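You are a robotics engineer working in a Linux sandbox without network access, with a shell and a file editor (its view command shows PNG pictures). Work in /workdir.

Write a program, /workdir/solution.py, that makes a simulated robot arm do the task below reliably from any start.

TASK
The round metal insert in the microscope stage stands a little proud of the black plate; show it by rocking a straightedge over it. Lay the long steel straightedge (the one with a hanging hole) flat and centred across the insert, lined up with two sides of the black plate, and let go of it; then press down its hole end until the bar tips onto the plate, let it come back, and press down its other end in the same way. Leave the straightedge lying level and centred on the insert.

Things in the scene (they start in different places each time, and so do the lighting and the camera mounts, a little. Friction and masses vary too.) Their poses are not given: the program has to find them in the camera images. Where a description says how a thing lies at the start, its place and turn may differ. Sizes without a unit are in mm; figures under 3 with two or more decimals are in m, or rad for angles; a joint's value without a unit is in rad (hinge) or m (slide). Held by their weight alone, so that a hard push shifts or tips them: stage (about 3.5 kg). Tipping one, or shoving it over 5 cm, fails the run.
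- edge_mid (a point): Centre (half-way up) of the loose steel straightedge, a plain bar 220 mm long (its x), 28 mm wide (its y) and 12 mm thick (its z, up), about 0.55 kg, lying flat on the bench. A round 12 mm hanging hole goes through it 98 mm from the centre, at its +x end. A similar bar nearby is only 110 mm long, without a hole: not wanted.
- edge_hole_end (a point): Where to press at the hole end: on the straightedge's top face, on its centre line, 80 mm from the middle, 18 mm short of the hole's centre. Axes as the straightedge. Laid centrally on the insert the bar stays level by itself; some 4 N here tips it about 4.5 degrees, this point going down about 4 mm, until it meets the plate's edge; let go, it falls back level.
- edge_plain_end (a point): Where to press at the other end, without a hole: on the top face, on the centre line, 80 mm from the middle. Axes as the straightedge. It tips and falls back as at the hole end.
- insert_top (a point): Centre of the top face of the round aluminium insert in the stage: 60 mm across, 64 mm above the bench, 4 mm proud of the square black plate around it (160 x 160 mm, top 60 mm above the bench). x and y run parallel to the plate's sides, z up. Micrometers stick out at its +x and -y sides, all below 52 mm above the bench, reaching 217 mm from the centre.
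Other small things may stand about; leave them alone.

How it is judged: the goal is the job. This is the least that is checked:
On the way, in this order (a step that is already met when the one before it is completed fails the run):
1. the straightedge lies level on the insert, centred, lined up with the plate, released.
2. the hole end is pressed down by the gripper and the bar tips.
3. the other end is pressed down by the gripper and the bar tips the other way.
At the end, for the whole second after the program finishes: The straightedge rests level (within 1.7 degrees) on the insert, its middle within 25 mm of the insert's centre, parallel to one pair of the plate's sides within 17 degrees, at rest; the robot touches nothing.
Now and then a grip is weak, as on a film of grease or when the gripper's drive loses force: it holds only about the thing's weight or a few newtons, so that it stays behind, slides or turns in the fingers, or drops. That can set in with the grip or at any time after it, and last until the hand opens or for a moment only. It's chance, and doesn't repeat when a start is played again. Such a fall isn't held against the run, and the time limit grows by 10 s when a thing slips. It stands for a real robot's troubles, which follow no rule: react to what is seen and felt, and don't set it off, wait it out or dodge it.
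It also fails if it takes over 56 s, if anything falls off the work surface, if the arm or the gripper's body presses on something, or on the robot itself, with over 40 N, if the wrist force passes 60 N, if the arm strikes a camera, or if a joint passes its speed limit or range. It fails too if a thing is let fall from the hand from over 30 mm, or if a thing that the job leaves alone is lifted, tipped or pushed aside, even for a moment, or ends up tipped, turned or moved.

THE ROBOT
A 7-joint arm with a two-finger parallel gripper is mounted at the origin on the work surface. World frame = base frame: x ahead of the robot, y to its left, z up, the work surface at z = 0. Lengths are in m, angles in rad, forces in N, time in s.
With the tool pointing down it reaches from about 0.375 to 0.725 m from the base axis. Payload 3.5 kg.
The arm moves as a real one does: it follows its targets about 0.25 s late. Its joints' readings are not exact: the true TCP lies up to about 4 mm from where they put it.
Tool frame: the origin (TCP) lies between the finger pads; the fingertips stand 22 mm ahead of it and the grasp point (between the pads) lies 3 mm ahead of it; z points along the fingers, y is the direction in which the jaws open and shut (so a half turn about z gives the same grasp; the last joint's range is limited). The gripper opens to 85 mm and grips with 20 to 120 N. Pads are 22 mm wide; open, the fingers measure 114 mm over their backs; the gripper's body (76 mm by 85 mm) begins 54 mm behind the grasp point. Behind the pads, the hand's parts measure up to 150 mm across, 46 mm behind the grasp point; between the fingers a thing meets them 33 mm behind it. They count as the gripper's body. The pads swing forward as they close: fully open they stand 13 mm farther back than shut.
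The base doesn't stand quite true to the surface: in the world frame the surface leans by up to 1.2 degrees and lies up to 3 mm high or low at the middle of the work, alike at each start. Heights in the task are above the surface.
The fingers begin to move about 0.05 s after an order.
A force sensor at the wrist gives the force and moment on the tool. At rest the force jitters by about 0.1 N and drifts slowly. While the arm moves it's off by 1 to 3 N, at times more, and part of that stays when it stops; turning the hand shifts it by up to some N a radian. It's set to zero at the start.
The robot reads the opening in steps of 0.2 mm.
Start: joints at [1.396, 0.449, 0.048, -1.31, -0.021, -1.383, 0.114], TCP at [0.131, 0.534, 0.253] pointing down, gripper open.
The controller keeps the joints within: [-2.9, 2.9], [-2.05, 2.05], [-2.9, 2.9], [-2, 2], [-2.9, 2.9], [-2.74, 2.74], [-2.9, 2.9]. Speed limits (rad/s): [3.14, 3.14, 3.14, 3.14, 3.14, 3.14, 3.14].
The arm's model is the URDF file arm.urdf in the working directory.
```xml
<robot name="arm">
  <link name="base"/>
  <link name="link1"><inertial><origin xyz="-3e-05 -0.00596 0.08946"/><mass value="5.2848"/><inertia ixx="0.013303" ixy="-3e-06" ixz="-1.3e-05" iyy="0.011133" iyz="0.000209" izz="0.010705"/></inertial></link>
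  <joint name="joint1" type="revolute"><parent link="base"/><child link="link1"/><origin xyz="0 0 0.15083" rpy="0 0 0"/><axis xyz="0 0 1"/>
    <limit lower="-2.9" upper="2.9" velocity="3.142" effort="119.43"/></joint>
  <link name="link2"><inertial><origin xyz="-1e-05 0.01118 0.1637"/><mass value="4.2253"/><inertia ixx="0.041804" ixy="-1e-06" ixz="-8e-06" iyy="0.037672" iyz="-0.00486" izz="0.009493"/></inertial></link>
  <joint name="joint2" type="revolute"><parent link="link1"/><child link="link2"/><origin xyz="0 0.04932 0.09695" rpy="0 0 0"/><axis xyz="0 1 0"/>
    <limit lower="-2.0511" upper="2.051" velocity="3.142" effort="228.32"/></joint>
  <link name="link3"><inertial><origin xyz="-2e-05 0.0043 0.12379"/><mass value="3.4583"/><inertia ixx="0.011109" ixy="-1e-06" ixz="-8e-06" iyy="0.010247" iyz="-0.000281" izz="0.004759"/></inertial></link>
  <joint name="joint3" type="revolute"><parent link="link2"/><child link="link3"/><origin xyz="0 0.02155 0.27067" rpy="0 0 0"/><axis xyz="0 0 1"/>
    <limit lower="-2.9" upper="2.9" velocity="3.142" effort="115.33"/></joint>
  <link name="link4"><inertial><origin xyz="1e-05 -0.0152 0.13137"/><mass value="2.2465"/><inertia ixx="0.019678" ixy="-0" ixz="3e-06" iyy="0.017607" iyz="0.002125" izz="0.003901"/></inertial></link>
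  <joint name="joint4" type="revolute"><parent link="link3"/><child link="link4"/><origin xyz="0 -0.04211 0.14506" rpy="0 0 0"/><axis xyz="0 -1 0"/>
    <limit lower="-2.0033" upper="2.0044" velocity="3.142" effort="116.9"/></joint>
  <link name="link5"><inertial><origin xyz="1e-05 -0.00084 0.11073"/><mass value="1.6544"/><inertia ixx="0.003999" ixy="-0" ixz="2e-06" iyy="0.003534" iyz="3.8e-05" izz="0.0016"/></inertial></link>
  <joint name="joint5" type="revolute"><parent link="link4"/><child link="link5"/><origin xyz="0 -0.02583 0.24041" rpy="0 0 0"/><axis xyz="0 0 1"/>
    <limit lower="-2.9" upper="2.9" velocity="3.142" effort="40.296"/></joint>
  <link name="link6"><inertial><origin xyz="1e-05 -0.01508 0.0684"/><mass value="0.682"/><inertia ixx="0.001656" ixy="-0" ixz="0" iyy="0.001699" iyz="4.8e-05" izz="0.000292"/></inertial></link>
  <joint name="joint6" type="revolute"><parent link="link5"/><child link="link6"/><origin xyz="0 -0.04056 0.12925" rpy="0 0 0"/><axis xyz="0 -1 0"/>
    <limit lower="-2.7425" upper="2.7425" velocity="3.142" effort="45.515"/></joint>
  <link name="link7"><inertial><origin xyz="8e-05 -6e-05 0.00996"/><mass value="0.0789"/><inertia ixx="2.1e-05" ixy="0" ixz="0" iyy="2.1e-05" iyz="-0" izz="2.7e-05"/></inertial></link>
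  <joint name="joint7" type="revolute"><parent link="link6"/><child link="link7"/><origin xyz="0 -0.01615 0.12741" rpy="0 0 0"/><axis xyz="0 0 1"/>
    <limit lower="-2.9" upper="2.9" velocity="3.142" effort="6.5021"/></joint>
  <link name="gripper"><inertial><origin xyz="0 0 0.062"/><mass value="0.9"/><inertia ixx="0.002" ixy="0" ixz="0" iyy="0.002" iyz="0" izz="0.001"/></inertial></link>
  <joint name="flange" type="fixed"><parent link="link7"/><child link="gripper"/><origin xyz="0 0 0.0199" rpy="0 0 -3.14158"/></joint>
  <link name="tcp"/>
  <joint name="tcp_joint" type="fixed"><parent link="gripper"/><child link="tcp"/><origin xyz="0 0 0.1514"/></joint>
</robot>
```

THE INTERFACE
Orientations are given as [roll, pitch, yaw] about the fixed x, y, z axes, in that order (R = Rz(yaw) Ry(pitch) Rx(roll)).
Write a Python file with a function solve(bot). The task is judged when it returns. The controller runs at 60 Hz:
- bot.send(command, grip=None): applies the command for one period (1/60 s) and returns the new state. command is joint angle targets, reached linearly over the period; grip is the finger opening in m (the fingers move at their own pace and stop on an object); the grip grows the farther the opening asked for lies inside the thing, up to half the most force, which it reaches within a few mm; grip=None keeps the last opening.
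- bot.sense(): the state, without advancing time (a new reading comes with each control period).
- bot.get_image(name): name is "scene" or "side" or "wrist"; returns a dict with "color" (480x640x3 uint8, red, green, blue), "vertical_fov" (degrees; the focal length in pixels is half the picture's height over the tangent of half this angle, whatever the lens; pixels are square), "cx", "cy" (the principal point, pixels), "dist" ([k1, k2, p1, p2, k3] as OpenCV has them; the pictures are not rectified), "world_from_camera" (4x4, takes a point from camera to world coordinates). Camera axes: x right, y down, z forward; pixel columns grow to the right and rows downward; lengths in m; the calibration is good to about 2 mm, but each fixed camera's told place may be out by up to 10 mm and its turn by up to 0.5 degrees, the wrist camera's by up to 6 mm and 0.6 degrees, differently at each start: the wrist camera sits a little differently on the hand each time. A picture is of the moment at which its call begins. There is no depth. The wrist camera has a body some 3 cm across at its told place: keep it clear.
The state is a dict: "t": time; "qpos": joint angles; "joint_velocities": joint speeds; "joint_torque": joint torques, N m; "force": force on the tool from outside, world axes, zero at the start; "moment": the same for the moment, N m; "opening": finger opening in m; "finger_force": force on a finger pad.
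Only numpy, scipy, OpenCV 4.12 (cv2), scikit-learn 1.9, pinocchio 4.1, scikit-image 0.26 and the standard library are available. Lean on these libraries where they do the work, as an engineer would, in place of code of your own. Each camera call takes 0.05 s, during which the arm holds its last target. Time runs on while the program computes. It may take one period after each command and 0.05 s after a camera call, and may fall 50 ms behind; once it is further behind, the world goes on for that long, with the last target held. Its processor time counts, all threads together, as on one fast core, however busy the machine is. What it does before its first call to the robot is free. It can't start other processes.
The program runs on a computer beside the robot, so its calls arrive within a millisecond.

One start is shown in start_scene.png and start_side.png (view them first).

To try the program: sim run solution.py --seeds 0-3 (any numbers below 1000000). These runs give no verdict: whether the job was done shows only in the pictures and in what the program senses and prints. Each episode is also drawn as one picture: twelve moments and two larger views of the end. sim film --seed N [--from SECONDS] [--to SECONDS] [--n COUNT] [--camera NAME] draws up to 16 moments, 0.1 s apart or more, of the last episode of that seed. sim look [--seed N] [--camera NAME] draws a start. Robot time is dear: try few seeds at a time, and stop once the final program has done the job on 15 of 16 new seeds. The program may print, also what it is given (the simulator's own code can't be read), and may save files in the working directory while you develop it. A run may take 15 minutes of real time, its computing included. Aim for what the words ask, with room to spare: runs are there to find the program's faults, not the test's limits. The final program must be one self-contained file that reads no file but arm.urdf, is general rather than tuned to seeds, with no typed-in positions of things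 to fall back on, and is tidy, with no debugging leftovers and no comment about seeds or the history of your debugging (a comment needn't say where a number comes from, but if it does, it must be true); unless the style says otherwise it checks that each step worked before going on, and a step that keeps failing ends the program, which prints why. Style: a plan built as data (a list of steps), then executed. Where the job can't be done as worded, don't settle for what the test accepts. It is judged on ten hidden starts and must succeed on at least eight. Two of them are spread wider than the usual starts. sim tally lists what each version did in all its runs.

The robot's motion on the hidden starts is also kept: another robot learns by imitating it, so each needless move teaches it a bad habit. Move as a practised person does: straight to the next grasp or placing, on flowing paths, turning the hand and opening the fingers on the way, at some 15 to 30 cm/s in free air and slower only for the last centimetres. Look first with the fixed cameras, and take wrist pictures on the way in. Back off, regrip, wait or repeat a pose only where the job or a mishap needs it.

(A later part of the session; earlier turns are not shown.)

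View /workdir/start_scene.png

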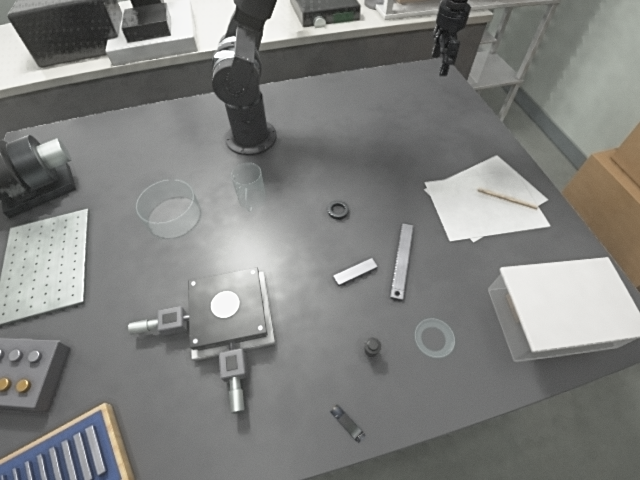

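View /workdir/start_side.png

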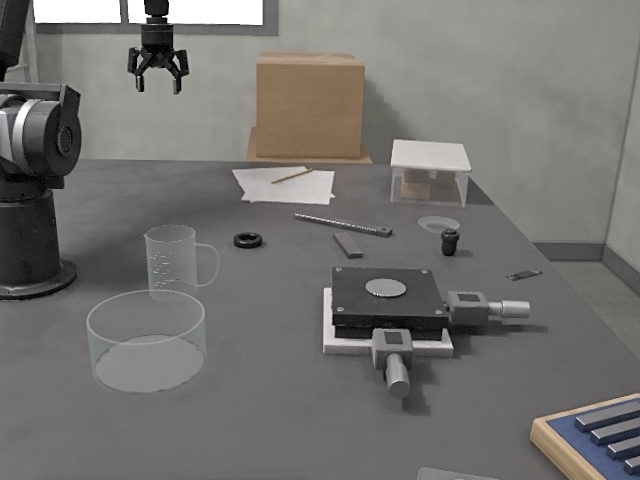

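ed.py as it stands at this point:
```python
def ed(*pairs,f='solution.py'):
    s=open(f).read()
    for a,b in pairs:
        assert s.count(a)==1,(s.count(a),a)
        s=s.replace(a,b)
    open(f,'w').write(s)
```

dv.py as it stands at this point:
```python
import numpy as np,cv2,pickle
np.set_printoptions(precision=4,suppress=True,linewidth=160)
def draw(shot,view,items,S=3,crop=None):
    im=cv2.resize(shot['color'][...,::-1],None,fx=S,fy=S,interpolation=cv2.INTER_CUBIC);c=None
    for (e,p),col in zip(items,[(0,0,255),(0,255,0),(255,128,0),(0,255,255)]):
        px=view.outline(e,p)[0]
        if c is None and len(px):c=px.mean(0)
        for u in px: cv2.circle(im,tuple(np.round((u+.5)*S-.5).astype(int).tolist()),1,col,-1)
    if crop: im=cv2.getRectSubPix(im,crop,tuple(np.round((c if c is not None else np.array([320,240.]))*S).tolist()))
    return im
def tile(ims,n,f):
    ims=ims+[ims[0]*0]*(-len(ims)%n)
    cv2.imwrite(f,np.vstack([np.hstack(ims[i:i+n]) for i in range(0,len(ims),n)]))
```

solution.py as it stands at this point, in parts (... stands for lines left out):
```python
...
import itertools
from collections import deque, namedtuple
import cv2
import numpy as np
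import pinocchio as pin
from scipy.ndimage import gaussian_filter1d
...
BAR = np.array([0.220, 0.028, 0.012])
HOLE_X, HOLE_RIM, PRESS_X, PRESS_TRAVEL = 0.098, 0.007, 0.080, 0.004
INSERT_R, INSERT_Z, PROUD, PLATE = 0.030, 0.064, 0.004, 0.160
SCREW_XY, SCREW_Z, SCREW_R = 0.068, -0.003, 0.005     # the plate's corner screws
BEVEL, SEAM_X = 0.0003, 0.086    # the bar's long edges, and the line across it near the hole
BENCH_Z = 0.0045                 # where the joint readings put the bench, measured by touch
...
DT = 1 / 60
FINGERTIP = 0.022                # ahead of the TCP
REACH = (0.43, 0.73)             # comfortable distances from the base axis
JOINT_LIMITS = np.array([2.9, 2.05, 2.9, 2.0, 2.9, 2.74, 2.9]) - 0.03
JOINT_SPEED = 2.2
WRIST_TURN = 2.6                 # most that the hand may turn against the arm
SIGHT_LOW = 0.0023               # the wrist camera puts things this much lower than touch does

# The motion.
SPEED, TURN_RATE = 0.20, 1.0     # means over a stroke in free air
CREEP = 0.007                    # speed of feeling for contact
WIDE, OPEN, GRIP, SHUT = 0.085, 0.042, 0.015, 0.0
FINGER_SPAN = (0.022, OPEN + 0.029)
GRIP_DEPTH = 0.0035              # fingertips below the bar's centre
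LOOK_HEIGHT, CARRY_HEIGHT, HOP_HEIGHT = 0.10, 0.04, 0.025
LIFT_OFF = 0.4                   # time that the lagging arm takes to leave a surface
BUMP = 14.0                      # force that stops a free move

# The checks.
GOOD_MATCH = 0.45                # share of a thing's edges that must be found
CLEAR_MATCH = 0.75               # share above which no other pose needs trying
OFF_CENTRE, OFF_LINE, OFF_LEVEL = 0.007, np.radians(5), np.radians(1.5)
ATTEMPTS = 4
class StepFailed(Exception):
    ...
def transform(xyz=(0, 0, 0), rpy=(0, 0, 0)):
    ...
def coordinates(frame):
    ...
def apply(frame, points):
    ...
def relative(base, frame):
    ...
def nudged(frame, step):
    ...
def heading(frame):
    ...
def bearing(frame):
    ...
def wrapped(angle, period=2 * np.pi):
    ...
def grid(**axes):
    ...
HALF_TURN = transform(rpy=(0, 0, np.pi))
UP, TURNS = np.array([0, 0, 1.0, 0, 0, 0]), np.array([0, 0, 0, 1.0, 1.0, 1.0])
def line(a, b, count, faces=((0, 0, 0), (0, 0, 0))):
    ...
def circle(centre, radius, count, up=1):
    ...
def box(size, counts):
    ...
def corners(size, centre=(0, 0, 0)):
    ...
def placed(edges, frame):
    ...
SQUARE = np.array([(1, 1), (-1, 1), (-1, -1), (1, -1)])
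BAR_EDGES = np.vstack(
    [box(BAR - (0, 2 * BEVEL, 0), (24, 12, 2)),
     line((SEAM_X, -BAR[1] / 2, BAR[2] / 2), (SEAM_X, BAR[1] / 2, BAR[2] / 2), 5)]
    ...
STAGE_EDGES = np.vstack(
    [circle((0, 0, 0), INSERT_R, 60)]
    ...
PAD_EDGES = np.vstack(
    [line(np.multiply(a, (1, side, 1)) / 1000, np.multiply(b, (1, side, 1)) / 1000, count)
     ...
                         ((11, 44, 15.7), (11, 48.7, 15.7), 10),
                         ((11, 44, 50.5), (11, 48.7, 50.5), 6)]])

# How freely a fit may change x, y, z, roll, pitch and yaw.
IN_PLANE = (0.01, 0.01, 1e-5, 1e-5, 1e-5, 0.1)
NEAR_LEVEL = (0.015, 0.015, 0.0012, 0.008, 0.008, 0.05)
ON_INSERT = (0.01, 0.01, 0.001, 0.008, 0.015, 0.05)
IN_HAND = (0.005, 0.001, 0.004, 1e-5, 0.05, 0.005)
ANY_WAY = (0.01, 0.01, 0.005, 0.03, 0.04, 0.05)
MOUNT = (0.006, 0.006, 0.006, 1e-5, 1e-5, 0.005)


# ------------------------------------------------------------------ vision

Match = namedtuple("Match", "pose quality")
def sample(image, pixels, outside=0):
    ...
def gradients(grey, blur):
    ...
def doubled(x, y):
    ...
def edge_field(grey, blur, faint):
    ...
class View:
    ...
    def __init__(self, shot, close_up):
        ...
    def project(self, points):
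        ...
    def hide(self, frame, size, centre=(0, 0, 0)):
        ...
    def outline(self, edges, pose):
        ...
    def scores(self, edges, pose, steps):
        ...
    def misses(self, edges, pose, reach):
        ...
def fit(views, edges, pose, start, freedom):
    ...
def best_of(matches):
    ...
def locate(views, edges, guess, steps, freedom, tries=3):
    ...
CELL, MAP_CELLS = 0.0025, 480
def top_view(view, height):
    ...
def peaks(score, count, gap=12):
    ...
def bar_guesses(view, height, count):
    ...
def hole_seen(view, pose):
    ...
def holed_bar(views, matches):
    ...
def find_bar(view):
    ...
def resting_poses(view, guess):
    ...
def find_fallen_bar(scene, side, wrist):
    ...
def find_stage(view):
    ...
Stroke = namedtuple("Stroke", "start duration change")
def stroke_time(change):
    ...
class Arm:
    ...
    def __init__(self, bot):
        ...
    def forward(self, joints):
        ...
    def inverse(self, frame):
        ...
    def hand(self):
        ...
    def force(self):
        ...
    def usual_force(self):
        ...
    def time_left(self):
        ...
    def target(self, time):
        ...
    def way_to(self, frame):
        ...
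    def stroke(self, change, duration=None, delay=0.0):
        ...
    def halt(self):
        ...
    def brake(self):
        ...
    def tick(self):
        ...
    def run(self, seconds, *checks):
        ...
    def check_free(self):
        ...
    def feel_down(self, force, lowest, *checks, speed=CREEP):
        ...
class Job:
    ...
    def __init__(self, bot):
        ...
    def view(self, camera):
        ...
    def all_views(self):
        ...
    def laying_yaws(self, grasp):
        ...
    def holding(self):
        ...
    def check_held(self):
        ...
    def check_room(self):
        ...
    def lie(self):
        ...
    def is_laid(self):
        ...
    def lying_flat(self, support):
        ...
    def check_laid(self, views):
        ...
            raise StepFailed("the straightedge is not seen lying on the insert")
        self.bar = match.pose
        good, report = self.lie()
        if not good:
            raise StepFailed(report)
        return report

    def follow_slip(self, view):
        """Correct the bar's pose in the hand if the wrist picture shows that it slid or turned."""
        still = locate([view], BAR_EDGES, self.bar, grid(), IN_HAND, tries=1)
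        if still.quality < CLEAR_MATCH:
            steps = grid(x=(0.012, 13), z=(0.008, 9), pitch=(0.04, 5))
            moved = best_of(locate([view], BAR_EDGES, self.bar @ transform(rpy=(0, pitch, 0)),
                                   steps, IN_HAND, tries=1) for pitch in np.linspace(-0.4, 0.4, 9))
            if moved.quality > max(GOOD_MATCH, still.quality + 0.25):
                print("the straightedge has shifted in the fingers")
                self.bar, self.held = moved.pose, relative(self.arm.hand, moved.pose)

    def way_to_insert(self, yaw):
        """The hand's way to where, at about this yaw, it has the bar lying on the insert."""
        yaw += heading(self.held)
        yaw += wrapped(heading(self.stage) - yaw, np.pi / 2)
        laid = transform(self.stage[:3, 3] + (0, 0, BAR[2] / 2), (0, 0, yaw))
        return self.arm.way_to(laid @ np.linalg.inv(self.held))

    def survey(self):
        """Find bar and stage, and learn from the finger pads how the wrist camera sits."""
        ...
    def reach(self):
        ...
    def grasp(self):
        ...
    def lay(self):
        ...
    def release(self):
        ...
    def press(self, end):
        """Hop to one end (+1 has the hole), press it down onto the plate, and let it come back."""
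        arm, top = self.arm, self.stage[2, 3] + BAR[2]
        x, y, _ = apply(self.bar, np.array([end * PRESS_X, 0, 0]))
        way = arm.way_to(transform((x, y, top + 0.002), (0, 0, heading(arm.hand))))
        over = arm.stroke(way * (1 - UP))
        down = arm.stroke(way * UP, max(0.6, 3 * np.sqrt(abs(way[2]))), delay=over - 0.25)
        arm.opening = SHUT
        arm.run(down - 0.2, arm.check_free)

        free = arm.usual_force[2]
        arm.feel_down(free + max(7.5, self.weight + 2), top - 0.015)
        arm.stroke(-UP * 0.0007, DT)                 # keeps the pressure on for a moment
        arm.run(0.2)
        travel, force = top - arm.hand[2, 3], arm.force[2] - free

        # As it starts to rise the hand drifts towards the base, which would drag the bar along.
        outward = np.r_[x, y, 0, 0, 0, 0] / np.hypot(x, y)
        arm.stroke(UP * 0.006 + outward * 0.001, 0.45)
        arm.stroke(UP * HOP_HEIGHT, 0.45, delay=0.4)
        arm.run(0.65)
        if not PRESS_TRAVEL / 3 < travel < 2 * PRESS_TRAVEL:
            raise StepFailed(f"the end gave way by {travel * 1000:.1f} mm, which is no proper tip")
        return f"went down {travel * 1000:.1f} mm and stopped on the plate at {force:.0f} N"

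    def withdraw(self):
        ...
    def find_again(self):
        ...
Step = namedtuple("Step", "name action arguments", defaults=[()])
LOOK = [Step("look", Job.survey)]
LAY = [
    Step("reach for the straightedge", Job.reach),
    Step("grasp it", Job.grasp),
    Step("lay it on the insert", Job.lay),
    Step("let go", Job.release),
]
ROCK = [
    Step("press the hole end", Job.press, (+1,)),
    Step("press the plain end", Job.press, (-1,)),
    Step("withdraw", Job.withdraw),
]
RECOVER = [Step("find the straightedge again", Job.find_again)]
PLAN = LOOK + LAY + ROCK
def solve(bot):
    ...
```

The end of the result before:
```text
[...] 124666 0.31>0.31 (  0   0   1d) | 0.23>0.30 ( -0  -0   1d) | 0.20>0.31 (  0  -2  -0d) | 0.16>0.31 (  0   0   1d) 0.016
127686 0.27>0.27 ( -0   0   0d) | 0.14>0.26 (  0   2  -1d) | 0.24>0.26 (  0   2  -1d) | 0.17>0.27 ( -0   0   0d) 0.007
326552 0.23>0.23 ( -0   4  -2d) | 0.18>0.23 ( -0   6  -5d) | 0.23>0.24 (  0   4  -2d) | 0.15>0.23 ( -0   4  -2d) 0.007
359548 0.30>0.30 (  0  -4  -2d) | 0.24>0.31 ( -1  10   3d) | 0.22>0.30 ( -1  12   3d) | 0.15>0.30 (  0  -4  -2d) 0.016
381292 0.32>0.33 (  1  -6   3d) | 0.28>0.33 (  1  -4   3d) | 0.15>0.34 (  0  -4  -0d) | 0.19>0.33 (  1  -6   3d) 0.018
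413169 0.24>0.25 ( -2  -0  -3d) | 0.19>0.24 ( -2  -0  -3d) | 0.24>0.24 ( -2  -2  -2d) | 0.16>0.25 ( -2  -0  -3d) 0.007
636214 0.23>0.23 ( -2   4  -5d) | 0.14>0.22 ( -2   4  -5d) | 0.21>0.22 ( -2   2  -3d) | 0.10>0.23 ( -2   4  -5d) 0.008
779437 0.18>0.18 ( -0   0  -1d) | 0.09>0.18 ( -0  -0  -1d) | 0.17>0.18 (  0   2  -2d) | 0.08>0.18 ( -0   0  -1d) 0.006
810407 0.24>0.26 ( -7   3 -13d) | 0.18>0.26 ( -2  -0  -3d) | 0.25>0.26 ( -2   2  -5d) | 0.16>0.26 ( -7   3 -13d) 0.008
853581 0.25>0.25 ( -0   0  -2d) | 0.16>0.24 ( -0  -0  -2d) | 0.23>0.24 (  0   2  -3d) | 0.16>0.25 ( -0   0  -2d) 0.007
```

```bash
cd /workdir; python3 - <<'E'
from ed import ed
s=open('solution.py').read()
def between(a,b): i=s.index(a); return s[i:s.index(b,i)]
ed((between("    def follow_slip","    def way_to_insert"),'''    def follow_slip(self, view):
        """Correct the bar's pose in the hand if the wrist picture plainly shows that it turned."""
        steps = grid(x=(0.012, 13), y=(0.001, 3), z=(0.008, 9), pitch=(0.04, 5))
        options = []
        for pitch in np.linspace(-0.4, 0.4, 9):
            scores = view.scores(BAR_EDGES, self.bar @ transform(rpy=(0, pitch, 0)), steps)
            options.append((scores.max(), pitch + steps[scores.argmax(), 4]))
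        score, pitch = max(options)
        play = grid(x=(0.003, 5), y=(0.001, 3), z=(0.002, 5), pitch=(0.02, 5))
        if abs(pitch) > 0.12 and score > 1.25 * view.scores(BAR_EDGES, self.bar, play).max():
            print(f"the straightedge has turned in the fingers by {np.degrees(abs(pitch)):.0f} deg")
            self.held = self.held @ transform(rpy=(0, pitch, 0))
            self.bar = self.arm.hand @ self.held

'''),
("IN_HAND = (0.005, 0.001, 0.004, 1e-5, 0.05, 0.005)\n",""),
("outward * 0.001,","outward * 0.0017,"),
("FINGER_SPAN = (0.022, OPEN + 0.029)","FINGER_SPAN = (0.022, OPEN + 0.029)     # across the pads, and over the fingers' backs"),
)
E
sed -n '/^class Job/,$p' solution.py; awk 'length>100' solution.py; sim run solution.py --seeds 1000-1007 | grep -v -e printed -e ': done'
```

```text
class Job:
    """What is known of the scene, and the steps that act on it."""

    def __init__(self, bot):
        self.bot, self.arm = bot, Arm(bot)
        self.bar = self.stage = None
        self.freedom = NEAR_LEVEL        # how far the bar may lie otherwise than believed
        self.held = None                 # the bar's pose in the hand
        self.unloaded = 0.0              # the upward force reading with the hand empty
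        self.weight = 0.0                # the bar's, as felt
        self.mounts = dict.fromkeys(("scene", "side", "wrist"), np.eye(4))
        self.first_views = {}
        self.landmarks = {}              # edges in the first views, placed by the wrist camera

    def view(self, camera):
        """Take a picture, with the camera's mount corrected and the hand masked out."""
        state = self.bot.sense()
        view = View(self.bot.get_image(camera), close_up=camera == "wrist")
        view.pose = view.pose @ self.mounts[camera]
        hand = self.arm.forward(np.array(state["qpos"]))
        for side in (1, -1):
            view.hide(hand, (0.026, 0.016, 0.05), (0, side * (state["opening"] / 2 + 0.007), 0.025))
            view.hide(hand, (0.036, 0.05, 0.04), (0, side * (state["opening"] / 2 + 0.02), 0.065))
        view.hide(hand, (0.04, 0.085, 0.02), (0, 0, 0.083))
        if camera != "wrist":
            view.hide(hand, (0.08, 0.08, 0.3), (0, 0, 0.22))
        return view

    def all_views(self):
        """Pictures from all cameras, the fixed ones lined up with what the wrist camera found."""
        for camera, first in self.first_views.items():
            if self.landmarks:
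                edges = placed(np.vstack(list(self.landmarks.values())), np.linalg.inv(first.pose))
                match = locate([first], edges, first.pose, grid(x=(0.025, 35), y=(0.025, 35)), MOUNT)
                self.mounts[camera] = relative(match.pose, first.pose)
        return [self.view(camera) for camera in self.mounts]

    def laying_yaws(self, grasp):
        """(cost, hand yaw) for each way of laying the bar along the plate from this grasp.

        End-on is preferred: a bar that falls across the plate's edge can be taken again,
        while one that falls along it rolls off and ends up tight against the stage.
        """
        dx, dy = (self.stage - grasp)[:2, 3]
        options = []
        for quarter in range(4):
            yaw = heading(self.stage) + quarter * np.pi / 2
            pose = transform(self.stage[:3, 3], (0, 0, yaw))
            before, after = (wrapped(heading(p) - bearing(p)) for p in (grasp, pose))
            radii = np.hypot(*apply(pose, np.outer((1, -1), (PRESS_X, 0, 0)))[:, :2].T)
            cost = (abs(after + bearing(pose) - before - bearing(grasp))
                    + 2 * abs(np.sin(yaw - np.arctan2(dy, dx)))
                    + 60 * np.abs(radii - np.clip(radii, *REACH)).max()
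                    + 100 * (max(abs(before), abs(after)) > WRIST_TURN))
            options.append((cost, yaw))
        return options

    def holding(self):
        return self.arm.state["opening"] > (GRIP + BAR[1]) / 2 and self.arm.opening == GRIP

    def check_held(self):
        if not self.holding():
            self.arm.brake()
            raise StepFailed("the straightedge is not in the fingers")
        self.bar = self.arm.hand @ self.held

    def check_room(self):
        """Fail if the bar lies so close beside the stage that a finger would strike the plate."""
        bar = relative(self.stage, self.bar)
        fingers = apply(bar, corners((*FINGER_SPAN, 0)))
        if bar[2, 3] < -BAR[2] and np.abs(fingers[:, :2]).max(1).min() < PLATE / 2:
            raise StepFailed("the straightedge lies too close beside the stage for the fingers")

    def lie(self):
        """Whether the bar lies centred, lined up and level on the insert, and the figures."""
        x, y, _, _, pitch, yaw = coordinates(relative(self.stage, self.bar))
        off, skew, lean = np.hypot(x, y), abs(wrapped(yaw, np.pi / 2)), abs(pitch)
        return (off < OFF_CENTRE and skew < OFF_LINE and lean < OFF_LEVEL,
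                f"the straightedge lies {off * 1000:.1f} mm off centre, {np.degrees(skew):.1f} deg"
                f" out of line and {np.degrees(lean):.1f} deg out of level")

    def is_laid(self):
        return "stage" in self.landmarks and self.lie()[0]

    def lying_flat(self, support):
        """The bar's pose if it lies where last known, flat on a support of this height."""
        return transform((*self.bar[:2, 3], support + BAR[2] / 2), (0, 0, heading(self.bar)))

    def check_laid(self, views):
        """Find the bar on the insert, and fail unless it lies as it should."""
        steps = grid(x=(0.02, 27), y=(0.009, 13), yaw=(0.06, 9))
        match = locate(views, BAR_EDGES, self.lying_flat(self.stage[2, 3]), steps, ON_INSERT)
        if match.quality < GOOD_MATCH:
            raise StepFailed("the straightedge is not seen lying on the insert")
        self.bar = match.pose
        good, report = self.lie()
        if not good:
            raise StepFailed(report)
        return report

    def follow_slip(self, view):
        """Correct the bar's pose in the hand if the wrist picture plainly shows that it turned."""
        steps = grid(x=(0.012, 13), y=(0.001, 3), z=(0.008, 9), pitch=(0.04, 5))
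        options = []
        for pitch in np.linspace(-0.4, 0.4, 9):
            scores = view.scores(BAR_EDGES, self.bar @ transform(rpy=(0, pitch, 0)), steps)
            options.append((scores.max(), pitch + steps[scores.argmax(), 4]))
        score, pitch = max(options)
        play = grid(x=(0.003, 5), y=(0.001, 3), z=(0.002, 5), pitch=(0.02, 5))
        if abs(pitch) > 0.12 and score > 1.25 * view.scores(BAR_EDGES, self.bar, play).max():
            print(f"the straightedge has turned in the fingers by {np.degrees(abs(pitch)):.0f} deg")
            self.held = self.held @ transform(rpy=(0, pitch, 0))
            self.bar = self.arm.hand @ self.held

    def way_to_insert(self, yaw):
        """The hand's way to where, at about this yaw, it has the bar lying on the insert."""
        yaw += heading(self.held)
        yaw += wrapped(heading(self.stage) - yaw, np.pi / 2)
        laid = transform(self.stage[:3, 3] + (0, 0, BAR[2] / 2), (0, 0, yaw))
        return self.arm.way_to(laid @ np.linalg.inv(self.held))

    def survey(self):
        """Find bar and stage, and learn from the finger pads how the wrist camera sits."""
        self.first_views = {camera: self.view(camera) for camera in ("scene", "side")}
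        wrist = View(self.bot.get_image("wrist"), close_up=True)
        steps = grid(x=(0.009, 15), y=(0.011, 19), z=(0.008, 11))
        matches = {"straightedge": find_bar(self.first_views["scene"]),
                   "stage": find_stage(self.first_views["scene"]),
                   "fingers": locate([wrist], PAD_EDGES, self.arm.hand, steps, MOUNT)}
        for name, match in matches.items():
            if match.quality < GOOD_MATCH:
                raise StepFailed(f"could not find the {name} in the pictures")
        self.bar, self.stage, pads = (match.pose for match in matches.values())
        camera = self.arm.hand @ transform((0, 0, SIGHT_LOW)) @ relative(pads, wrist.pose)
        self.mounts["wrist"] = relative(wrist.pose, camera)

    def reach(self):
        """Swing over the bar and down about its middle, correcting by wrist pictures on the way."""
        self.check_room()
        arm = self.arm
        grips = [transform((0, 0, -GRIP_DEPTH), (0, 0, yaw)) for yaw in (0, np.pi)]
        grip = min(grips, key=lambda g: (abs(arm.way_to(self.bar @ g)[5])
                                         + min(self.laying_yaws(self.bar @ g))[0]))
        height = np.clip(relative(self.bar, arm.hand)[2, 3], 0.8 * LOOK_HEIGHT, LOOK_HEIGHT)
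        over = arm.stroke(arm.way_to(self.bar @ grip @ transform((0, 0, height))))
        arm.run(over - 0.45, arm.check_free)
        arm.stroke(arm.way_to(self.bar @ grip), 1.3)

        guess, views, seen = self.bar, [], False
        steps = grid(x=(0.026, 35), y=(0.026, 35), yaw=(0.015, 3))
        for pause in (0.35, 0.25):
            arm.run(pause, arm.check_free)
            views.append(self.view("wrist"))
            match = locate(views, BAR_EDGES, guess, steps, self.freedom)
            arm.opening = OPEN
            if match.quality > GOOD_MATCH:
                self.bar, seen = match.pose, True
                arm.stroke(arm.way_to(self.bar @ grip), 0.4)
        if not seen:
            arm.brake()
            raise StepFailed("the wrist camera does not show the straightedge")
        if self.held is None:
            self.landmarks["bar"] = placed(BAR_EDGES, self.bar)
        arm.run(arm.time_left + 0.35, arm.check_free)

    def grasp(self):
        """Shut the fingers, which centre the bar between them."""
        arm = self.arm
        self.unloaded = arm.usual_force[2]
        if arm.force[2] > self.unloaded + 3:         # the fingertips stand on the bar's support
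            arm.halt()
            arm.run(arm.stroke(UP * 0.003, 0.1) + 0.25)
        arm.opening = GRIP
        arm.run(0.25)
        x, _, z, _, _, yaw = coordinates(relative(arm.hand, self.bar))
        self.held = transform((x, 0, z), (0, 0, yaw - wrapped(yaw, np.pi)))
        if abs(arm.state["opening"] - BAR[1]) > 0.005:
            raise StepFailed("the fingers did not shut on the straightedge's width")

    def lay(self):
        """Carry the bar in one arc onto the insert, until that takes its weight."""
        arm = self.arm
        yaw = min(self.laying_yaws(arm.hand))[1]
        way, short = self.way_to_insert(yaw), UP * 0.004
        lifted = arm.stroke(UP * (way[2] + CARRY_HEIGHT))
        clear, crossing = 0.55 * lifted, stroke_time(way * (1, 1, 0, 1.25, 1.25, 1.25))
        arm.stroke(way * TURNS, crossing / 1.25, delay=clear)
        over = arm.stroke(way * (1 - UP - TURNS), crossing, delay=clear)
        arm.stroke(short - UP * CARRY_HEIGHT, 0.8, delay=over - 0.15)
        arm.run(LIFT_OFF, self.check_held)
        arm.run(over + 0.1 - LIFT_OFF, self.check_held, arm.check_free)

        view = self.view("wrist")
        self.follow_slip(view)
        view.hide(self.bar, BAR + 0.004)
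        steps = grid(x=(0.026, 31), y=(0.026, 31), yaw=(0.018, 3))
        match = locate([view], STAGE_EDGES, self.stage, steps, NEAR_LEVEL)
        if match.quality < GOOD_MATCH:
            raise StepFailed("the wrist camera does not show the stage")
        self.stage = match.pose
        self.landmarks.setdefault("stage", placed(STAGE_EDGES, self.stage))
        arm.stroke(self.way_to_insert(yaw) + short, 0.4)
        arm.run(arm.time_left - 0.25, self.check_held, arm.check_free)

        loaded = arm.usual_force[2]
        self.weight = self.unloaded - loaded
        arm.feel_down(loaded + 3.5, self.stage[2, 3] - 0.01, self.check_held)

    def release(self):
        """Let go, rise clear of the bar, and see how it lies."""
        arm = self.arm
        arm.opening = OPEN
        arm.run(0.1)
        arm.run(arm.stroke(UP * (BAR[2] + HOP_HEIGHT), 0.45))
        return self.check_laid([self.view("wrist")])

    def press(self, end):
        """Hop to one end (+1 has the hole), press it down onto the plate, and let it come back."""
        arm, top = self.arm, self.stage[2, 3] + BAR[2]
        x, y, _ = apply(self.bar, np.array([end * PRESS_X, 0, 0]))
        way = arm.way_to(transform((x, y, top + 0.002), (0, 0, heading(arm.hand))))
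        over = arm.stroke(way * (1 - UP))
        down = arm.stroke(way * UP, max(0.6, 3 * np.sqrt(abs(way[2]))), delay=over - 0.25)
        arm.opening = SHUT
        arm.run(down - 0.2, arm.check_free)

        free = arm.usual_force[2]
        arm.feel_down(free + max(7.5, self.weight + 2), top - 0.015)
        arm.stroke(-UP * 0.0007, DT)                 # keeps the pressure on for a moment
        arm.run(0.2)
        travel, force = top - arm.hand[2, 3], arm.force[2] - free

        # As it starts to rise the hand drifts towards the base, which would drag the bar along.
        outward = np.r_[x, y, 0, 0, 0, 0] / np.hypot(x, y)
        arm.stroke(UP * 0.006 + outward * 0.0017, 0.45)
        arm.stroke(UP * HOP_HEIGHT, 0.45, delay=0.4)
        arm.run(0.65)
        if not PRESS_TRAVEL / 3 < travel < 2 * PRESS_TRAVEL:
            raise StepFailed(f"the end gave way by {travel * 1000:.1f} mm, which is no proper tip")
        return f"went down {travel * 1000:.1f} mm and stopped on the plate at {force:.0f} N"

    def withdraw(self):
        """Rise clear, and see that the bar has come back level and centred."""
        self.arm.run(self.arm.stroke(UP * 0.05) + 0.1)
        return self.check_laid(self.all_views())

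    def find_again(self):
        """After a mishap: put the bar down if it is held, rise, and look where it lies."""
        arm = self.arm
        if self.holding():
            arm.brake()
            arm.feel_down(self.unloaded - 1, BENCH_Z - 0.01, speed=3 * CREEP)
            self.bar = arm.hand @ self.held
        arm.opening = OPEN
        arm.run(0.1)
        above = self.bar[:3, 3] + (0, 0, 0.8 * LOOK_HEIGHT)
        way = arm.way_to(transform(above, (0, 0, heading(arm.hand))))
        arm.stroke(UP * max(way[2], 0))
        arm.stroke(way * (1 - UP), delay=0.2)
        arm.run(arm.time_left + 0.2)

        view, steps = self.view("wrist"), grid(x=(0.026, 27), y=(0.015, 21), yaw=(0.12, 13))
        supports = (BENCH_Z, self.stage[2, 3])
        match = best_of(locate([view], BAR_EDGES, self.lying_flat(z), steps, NEAR_LEVEL)
                        for z in supports)
        if match.quality < CLEAR_MATCH or hole_seen(view, match.pose) < 0.3:
            match = find_fallen_bar(*self.all_views())
        if match.quality < GOOD_MATCH:
            raise StepFailed("the straightedge is nowhere to be seen lying on a broad face")
        self.bar, self.freedom = match.pose, ANY_WAY
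        if abs(self.bar[2, 0]) < 0.025 and self.bar[2, 3] < BENCH_Z + BAR[2]:
            self.bar, self.freedom = self.lying_flat(BENCH_Z), NEAR_LEVEL


# ---------------------------------------------------------------- the plan

Step = namedtuple("Step", "name action arguments", defaults=[()])

LOOK = [Step("look", Job.survey)]
LAY = [
    Step("reach for the straightedge", Job.reach),
    Step("grasp it", Job.grasp),
    Step("lay it on the insert", Job.lay),
    Step("let go", Job.release),
]
ROCK = [
    Step("press the hole end", Job.press, (+1,)),
    Step("press the plain end", Job.press, (-1,)),
    Step("withdraw", Job.withdraw),
]
RECOVER = [Step("find the straightedge again", Job.find_again)]
PLAN = LOOK + LAY + ROCK


def solve(bot):
    cv2.setNumThreads(1)
    job, steps, failures = Job(bot), list(PLAN), []
    while steps:
        step = steps.pop(0)
        try:
            print(f"{step.name}: {step.action(job, *step.arguments) or 'done'}")
        except StepFailed as why:
            print(f"{step.name} failed: {why}")
            failures.append(step)
            if failures.count(step) == ATTEMPTS:
                print(f"Giving up: '{step.name}' failed {ATTEMPTS} times.")
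                return
            steps = list(PLAN if step in LOOK else RECOVER)
        else:
            if step in RECOVER:
                steps = list(ROCK if job.is_laid() else LAY + ROCK)
        """A row per edge point: its rates across the edge, the way to an edge, that one's weight."""
    """The picture laid on a level plane ahead of the arm: greys, places, and which may hold work."""
                match = locate([first], edges, first.pose, grid(x=(0.025, 35), y=(0.025, 35)), MOUNT)
seed 1000: ran (17.82 s, 0.31 s of it while the program computed)
  peaks (forces smoothed over 0.04 s; joint_speed as a share of its limit): {'wrist_N': 13.33, 'joint_speed': 0.41}
    let go: the straightedge lies 1.2 mm off centre, 0.1 deg out of line and 0.3 deg out of level
    press the hole end: went down 5.7 mm and stopped on the plate at 12 N
    press the plain end: went down 4.9 mm and stopped on the plate at 12 N
    withdraw: the straightedge lies 1.6 mm off centre, 1.5 deg out of line and 0.1 deg out of level
seed 1001: ran (17.76 s, 0.31 s of it while the program computed)
  peaks (forces smoothed over 0.04 s; joint_speed as a share of its limit): {'wrist_N': 17.18, 'joint_speed': 0.19}
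    let go: the straightedge lies 0.4 mm off centre, 0.2 deg out of line and 0.3 deg out of level
    press the hole end: went down 3.5 mm and stopped on the plate at 11 N
    press the plain end: went down 5.7 mm and stopped on the plate at 15 N
    withdraw: the straightedge lies 0.9 mm off centre, 1.8 deg out of line and 0.0 deg out of level
seed 1002: ran (17.34 s, 0.26 s of it while the program computed)
  peaks (forces smoothed over 0.04 s; joint_speed as a share of its limit): {'wrist_N': 11.99, 'joint_speed': 0.42}
    let go: the straightedge lies 2.1 mm off centre, 0.0 deg out of line and 0.3 deg out of level
    press the hole end: went down 3.4 mm and stopped on the plate at 10 N
    press the plain end: went down 4.1 mm and stopped on the plate at 9 N
    withdraw: the straightedge lies 2.4 mm off centre, 1.5 deg out of line and 0.1 deg out of level
seed 1003: ran (17.16 s, 0.28 s of it while the program computed)
  peaks (forces smoothed over 0.04 s; joint_speed as a share of its limit): {'wrist_N': 12.88, 'joint_speed': 0.26}
    let go: the straightedge lies 0.5 mm off centre, 0.2 deg out of line and 0.2 deg out of level
    press the hole end: went down 4.5 mm and stopped on the plate at 12 N
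    press the plain end: went down 4.6 mm and stopped on the plate at 11 N
    withdraw: the straightedge lies 1.7 mm off centre, 2.0 deg out of line and 0.3 deg out of level
seed 1004: ran (16.89 s, 0.28 s of it while the program computed)
  peaks (forces smoothed over 0.04 s; joint_speed as a share of its limit): {'wrist_N': 12.89, 'joint_speed': 0.33}
    let go: the straightedge lies 1.2 mm off centre, 0.2 deg out of line and 0.1 deg out of level
    press the hole end: went down 4.2 mm and stopped on the plate at 10 N
    press the plain end: went down 3.7 mm and stopped on the plate at 11 N
    withdraw: the straightedge lies 1.8 mm off centre, 1.5 deg out of line and 0.1 deg out of level
seed 1005: ran (17.12 s, 0.27 s of it while the program computed)
  peaks (forces smoothed over 0.04 s; joint_speed as a share of its limit): {'wrist_N': 13.37, 'joint_speed': 0.28}
    let go: the straightedge lies 0.2 mm off centre, 0.1 deg out of line and 0.4 deg out of level
    press the hole end: went down 3.9 mm and stopped on the plate at 12 N
    press the plain end: went down 4.2 mm and stopped on the plate at 11 N
    withdraw: the straightedge lies 0.5 mm off centre, 0.6 deg out of line and 0.1 deg out of level
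seed 1006: ran (17.64 s, 0.31 s of it while the program computed)
  peaks (forces smoothed over 0.04 s; joint_speed as a share of its limit): {'wrist_N': 12.92, 'joint_speed': 0.47}
    let go: the straightedge lies 0.8 mm off centre, 0.4 deg out of line and 0.2 deg out of level
    press the hole end: went down 4.6 mm and stopped on the plate at 11 N
    press the plain end: went down 5.4 mm and stopped on the plate at 10 N
    withdraw: the straightedge lies 0.7 mm off centre, 1.8 deg out of line and 0.1 deg out of level
seed 1007: ran (16.07 s, 0.29 s of it while the program computed)
  peaks (forces smoothed over 0.04 s; joint_speed as a share of its limit): {'wrist_N': 22.5, 'joint_speed': 0.31}
    let go: the straightedge lies 0.9 mm off centre, 0.2 deg out of line and 0.1 deg out of level
    press the hole end: went down 2.6 mm and stopped on the plate at 9 N
    press the plain end: went down 4.7 mm and stopped on the plate at 17 N
    withdraw: the straightedge lies 1.5 mm off centre, 1.0 deg out of line and 0.3 deg out of level
seed 1000 drawn, picture: /workdir/pics/film_106_1000.png
seed 1001 drawn, picture: /workdir/pics/film_106_1001.png
seed 1002 drawn, picture: /workdir/pics/film_106_1002.png
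seed 1003 drawn, picture: /workdir/pics/film_106_1003.png
seed 1004 drawn, picture: /workdir/pics/film_106_1004.png
seed 1005 drawn, picture: /workdir/pics/film_106_1005.png
seed 1006 drawn, picture: /workdir/pics/film_106_1006.png
seed 1007 drawn, picture: /workdir/pics/film_106_1007.png
8 run
```

```bash
cd /workdir; sim run solution.py --seeds 1008-1015 | grep -v -e printed -e ': done' -e drawn; f=$(sim film --seed 1007 --from 7.6 --to 15.2 --n 16 --camera side | grep -o '/workdir[^ ]*png'); cp $f pics/b.png; python3 - <<'E'
from dv import *;import glob
tile([cv2.resize(cv2.imread(sorted(glob.glob(f'pics/film_*_{s}.png'))[0])[675:,600:],None,fx=.8,fy=.8,interpolation=cv2.INTER_AREA) for s in range(1000,1016)],4,'pics/a.png')
E
```

View /workdir/pics/a.png

View /workdir/pics/b.png

```text
seed 1008: ran (16.21 s, 0.29 s of it while the program computed)
  peaks (forces smoothed over 0.04 s; joint_speed as a share of its limit): {'wrist_N': 12.56, 'joint_speed': 0.4}
    let go: the straightedge lies 0.5 mm off centre, 0.4 deg out of line and 0.0 deg out of level
    press the hole end: went down 4.2 mm and stopped on the plate at 11 N
    press the plain end: went down 4.2 mm and stopped on the plate at 12 N
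    withdraw: the straightedge lies 0.2 mm off centre, 0.4 deg out of line and 0.2 deg out of level
seed 1009: ran (16.42 s, 0.29 s of it while the program computed)
  peaks (forces smoothed over 0.04 s; joint_speed as a share of its limit): {'wrist_N': 13.06, 'joint_speed': 0.24}
    let go: the straightedge lies 1.3 mm off centre, 0.3 deg out of line and 0.1 deg out of level
    press the hole end: went down 4.6 mm and stopped on the plate at 11 N
    press the plain end: went down 4.0 mm and stopped on the plate at 12 N
    withdraw: the straightedge lies 0.6 mm off centre, 0.4 deg out of line and 0.4 deg out of level
seed 1010: ran (17.15 s, 0.28 s of it while the program computed)
  peaks (forces smoothed over 0.04 s; joint_speed as a share of its limit): {'wrist_N': 12.78, 'joint_speed': 0.42}
    let go: the straightedge lies 0.9 mm off centre, 0.1 deg out of line and 0.4 deg out of level
    press the hole end: went down 4.5 mm and stopped on the plate at 12 N
    press the plain end: went down 4.5 mm and stopped on the plate at 11 N
    withdraw: the straightedge lies 2.0 mm off centre, 2.5 deg out of line and 0.1 deg out of level
seed 1011: ran (17.28 s, 0.32 s of it while the program computed)
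  peaks (forces smoothed over 0.04 s; joint_speed as a share of its limit): {'wrist_N': 11.91, 'joint_speed': 0.21}
    let go: the straightedge lies 0.3 mm off centre, 0.2 deg out of line and 0.2 deg out of level
    press the hole end: went down 4.0 mm and stopped on the plate at 11 N
    press the plain end: went down 5.0 mm and stopped on the plate at 11 N
    withdraw: the straightedge lies 0.9 mm off centre, 0.7 deg out of line and 0.1 deg out of level
seed 1012: ran (16.97 s, 0.31 s of it while the program computed)
  peaks (forces smoothed over 0.04 s; joint_speed as a share of its limit): {'wrist_N': 13.83, 'joint_speed': 0.51}
    let go: the straightedge lies 0.3 mm off centre, 0.4 deg out of line and 0.1 deg out of level
    press the hole end: went down 4.1 mm and stopped on the plate at 12 N
    press the plain end: went down 4.0 mm and stopped on the plate at 9 N
    withdraw: the straightedge lies 1.6 mm off centre, 0.2 deg out of line and 0.2 deg out of level
seed 1013: ran (17.44 s, 0.28 s of it while the program computed)
  peaks (forces smoothed over 0.04 s; joint_speed as a share of its limit): {'wrist_N': 12.26, 'joint_speed': 0.25}
    let go: the straightedge lies 0.1 mm off centre, 0.0 deg out of line and 0.0 deg out of level
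    press the hole end: went down 4.5 mm and stopped on the plate at 12 N
    press the plain end: went down 4.0 mm and stopped on the plate at 12 N
    withdraw: the straightedge lies 1.8 mm off centre, 1.2 deg out of line and 0.1 deg out of level
seed 1014: ran (16.82 s, 0.3 s of it while the program computed)
  peaks (forces smoothed over 0.04 s; joint_speed as a share of its limit): {'wrist_N': 16.49, 'joint_speed': 0.39}
    let go: the straightedge lies 0.3 mm off centre, 0.1 deg out of line and 0.0 deg out of level
    press the hole end: went down 3.7 mm and stopped on the plate at 9 N
    press the plain end: went down 3.8 mm and stopped on the plate at 12 N
    withdraw: the straightedge lies 1.4 mm off centre, 1.2 deg out of line and 0.0 deg out of level
seed 1015: ran (16.48 s, 0.25 s of it while the program computed)
  peaks (forces smoothed over 0.04 s; joint_speed as a share of its limit): {'wrist_N': 12.6, 'joint_speed': 0.59}
    let go: the straightedge lies 0.4 mm off centre, 0.1 deg out of line and 0.3 deg out of level
    press the hole end: went down 4.3 mm and stopped on the plate at 10 N
    press the plain end: went down 3.3 mm and stopped on the plate at 9 N
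    withdraw: the straightedge lies 0.8 mm off centre, 1.2 deg out of line and 0.0 deg out of level
8 run
```

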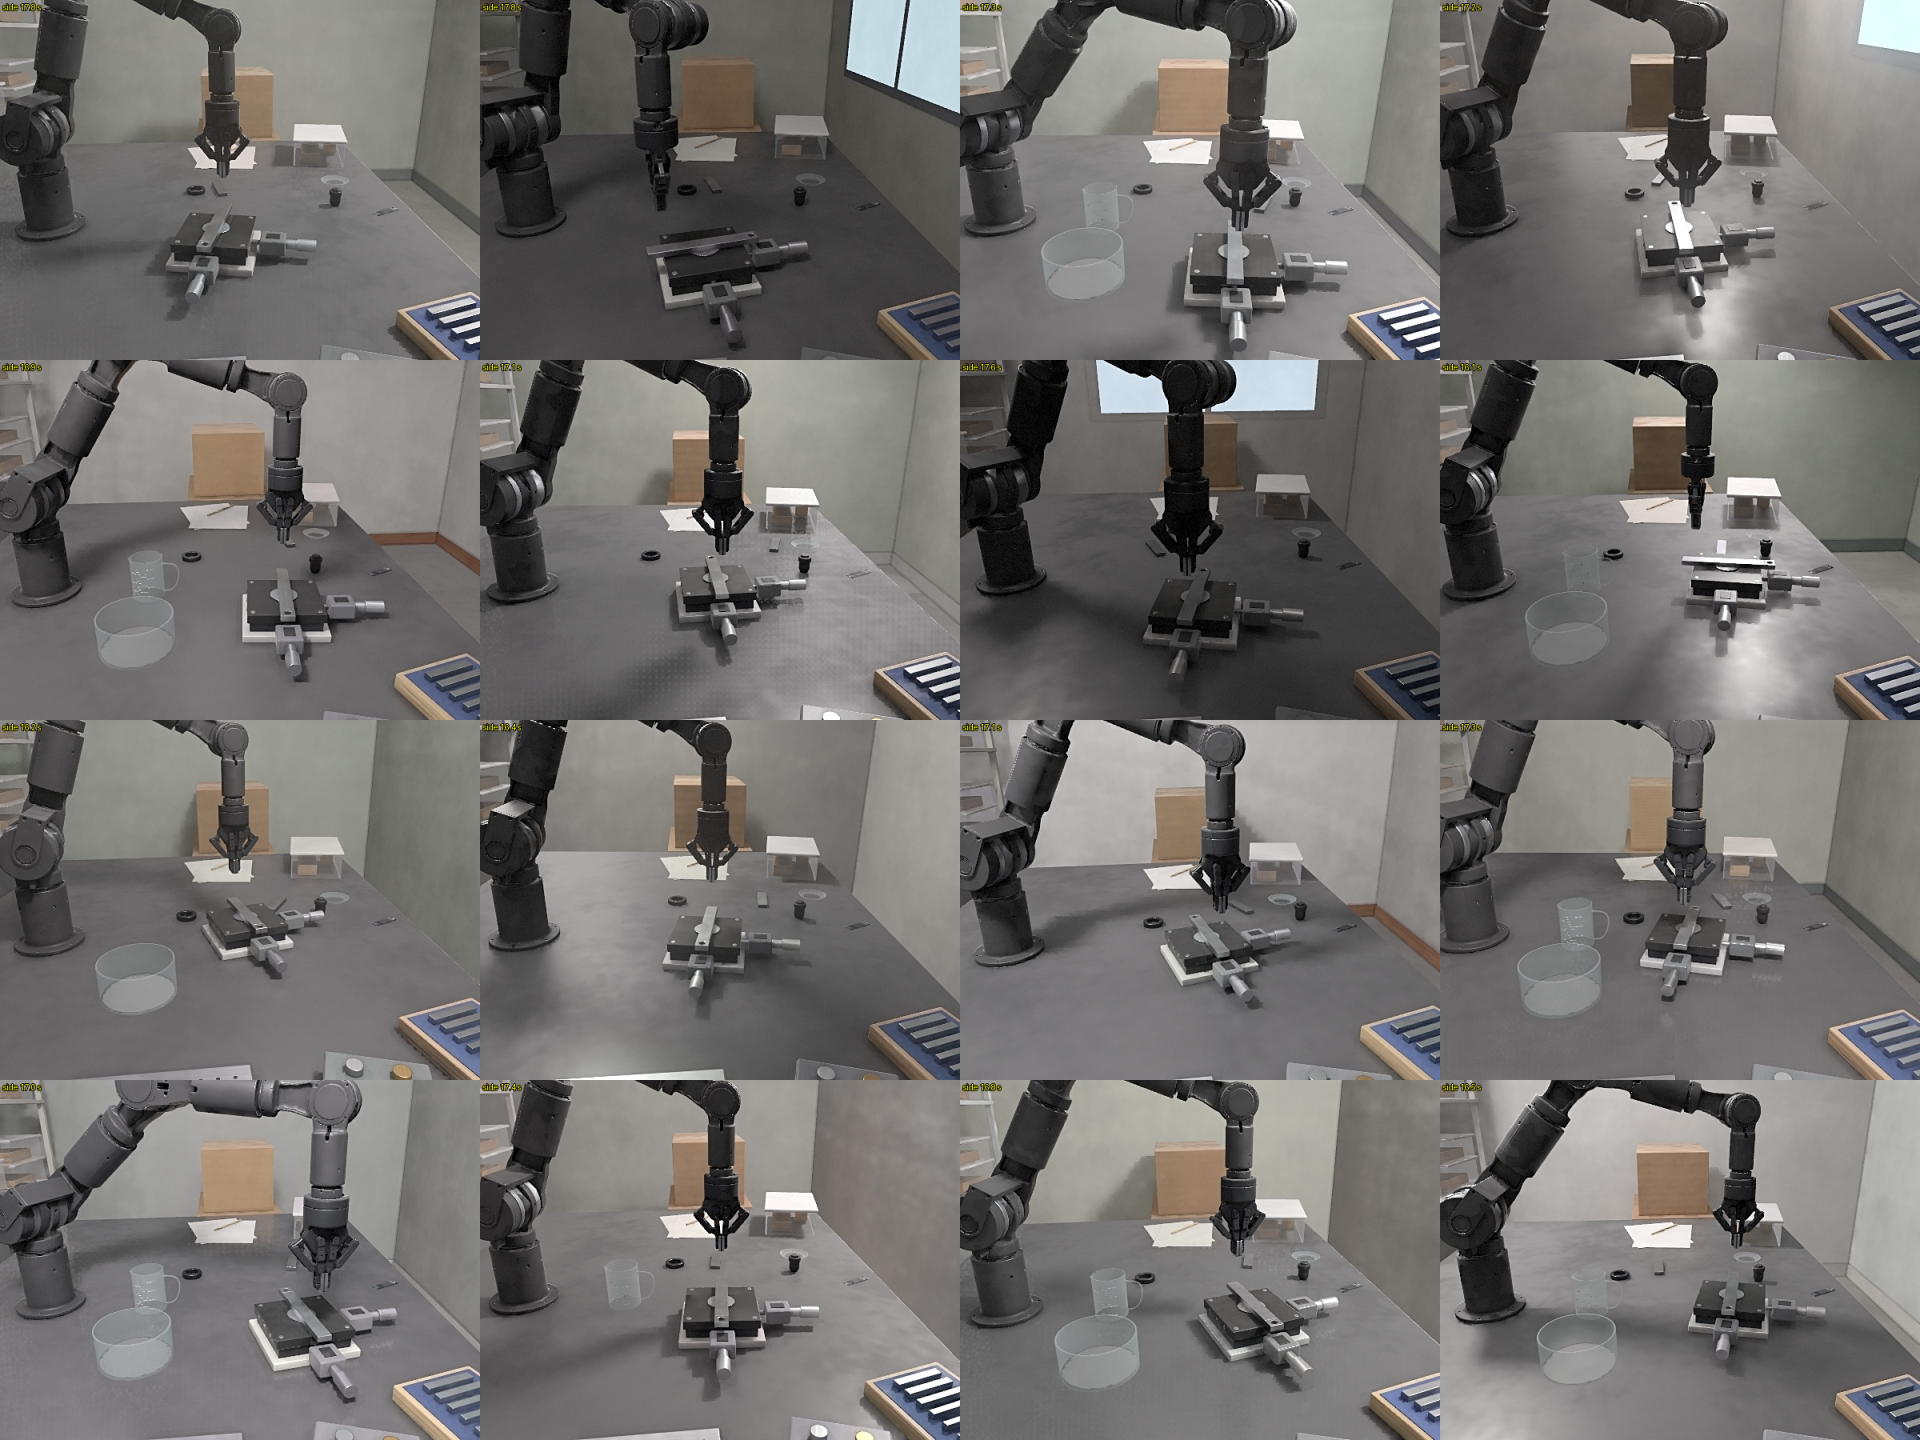

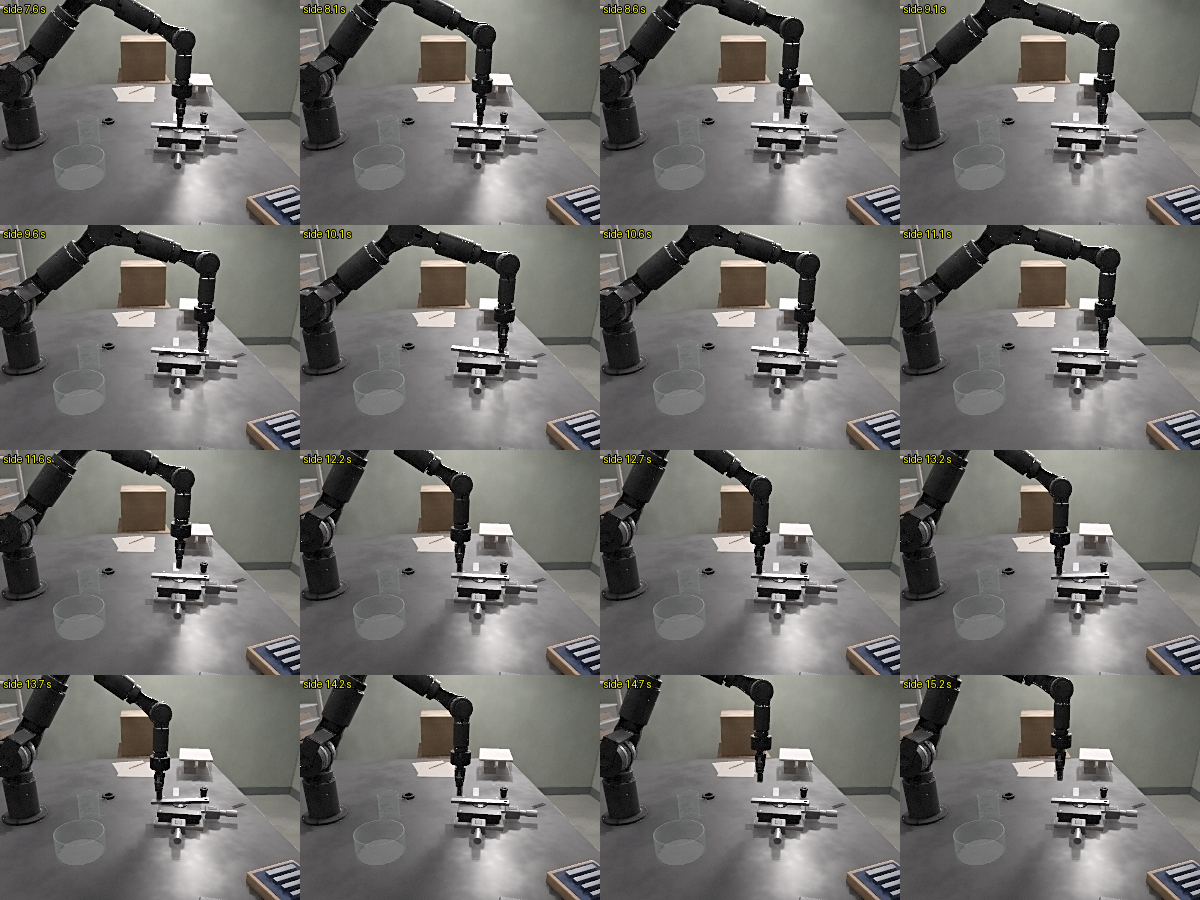

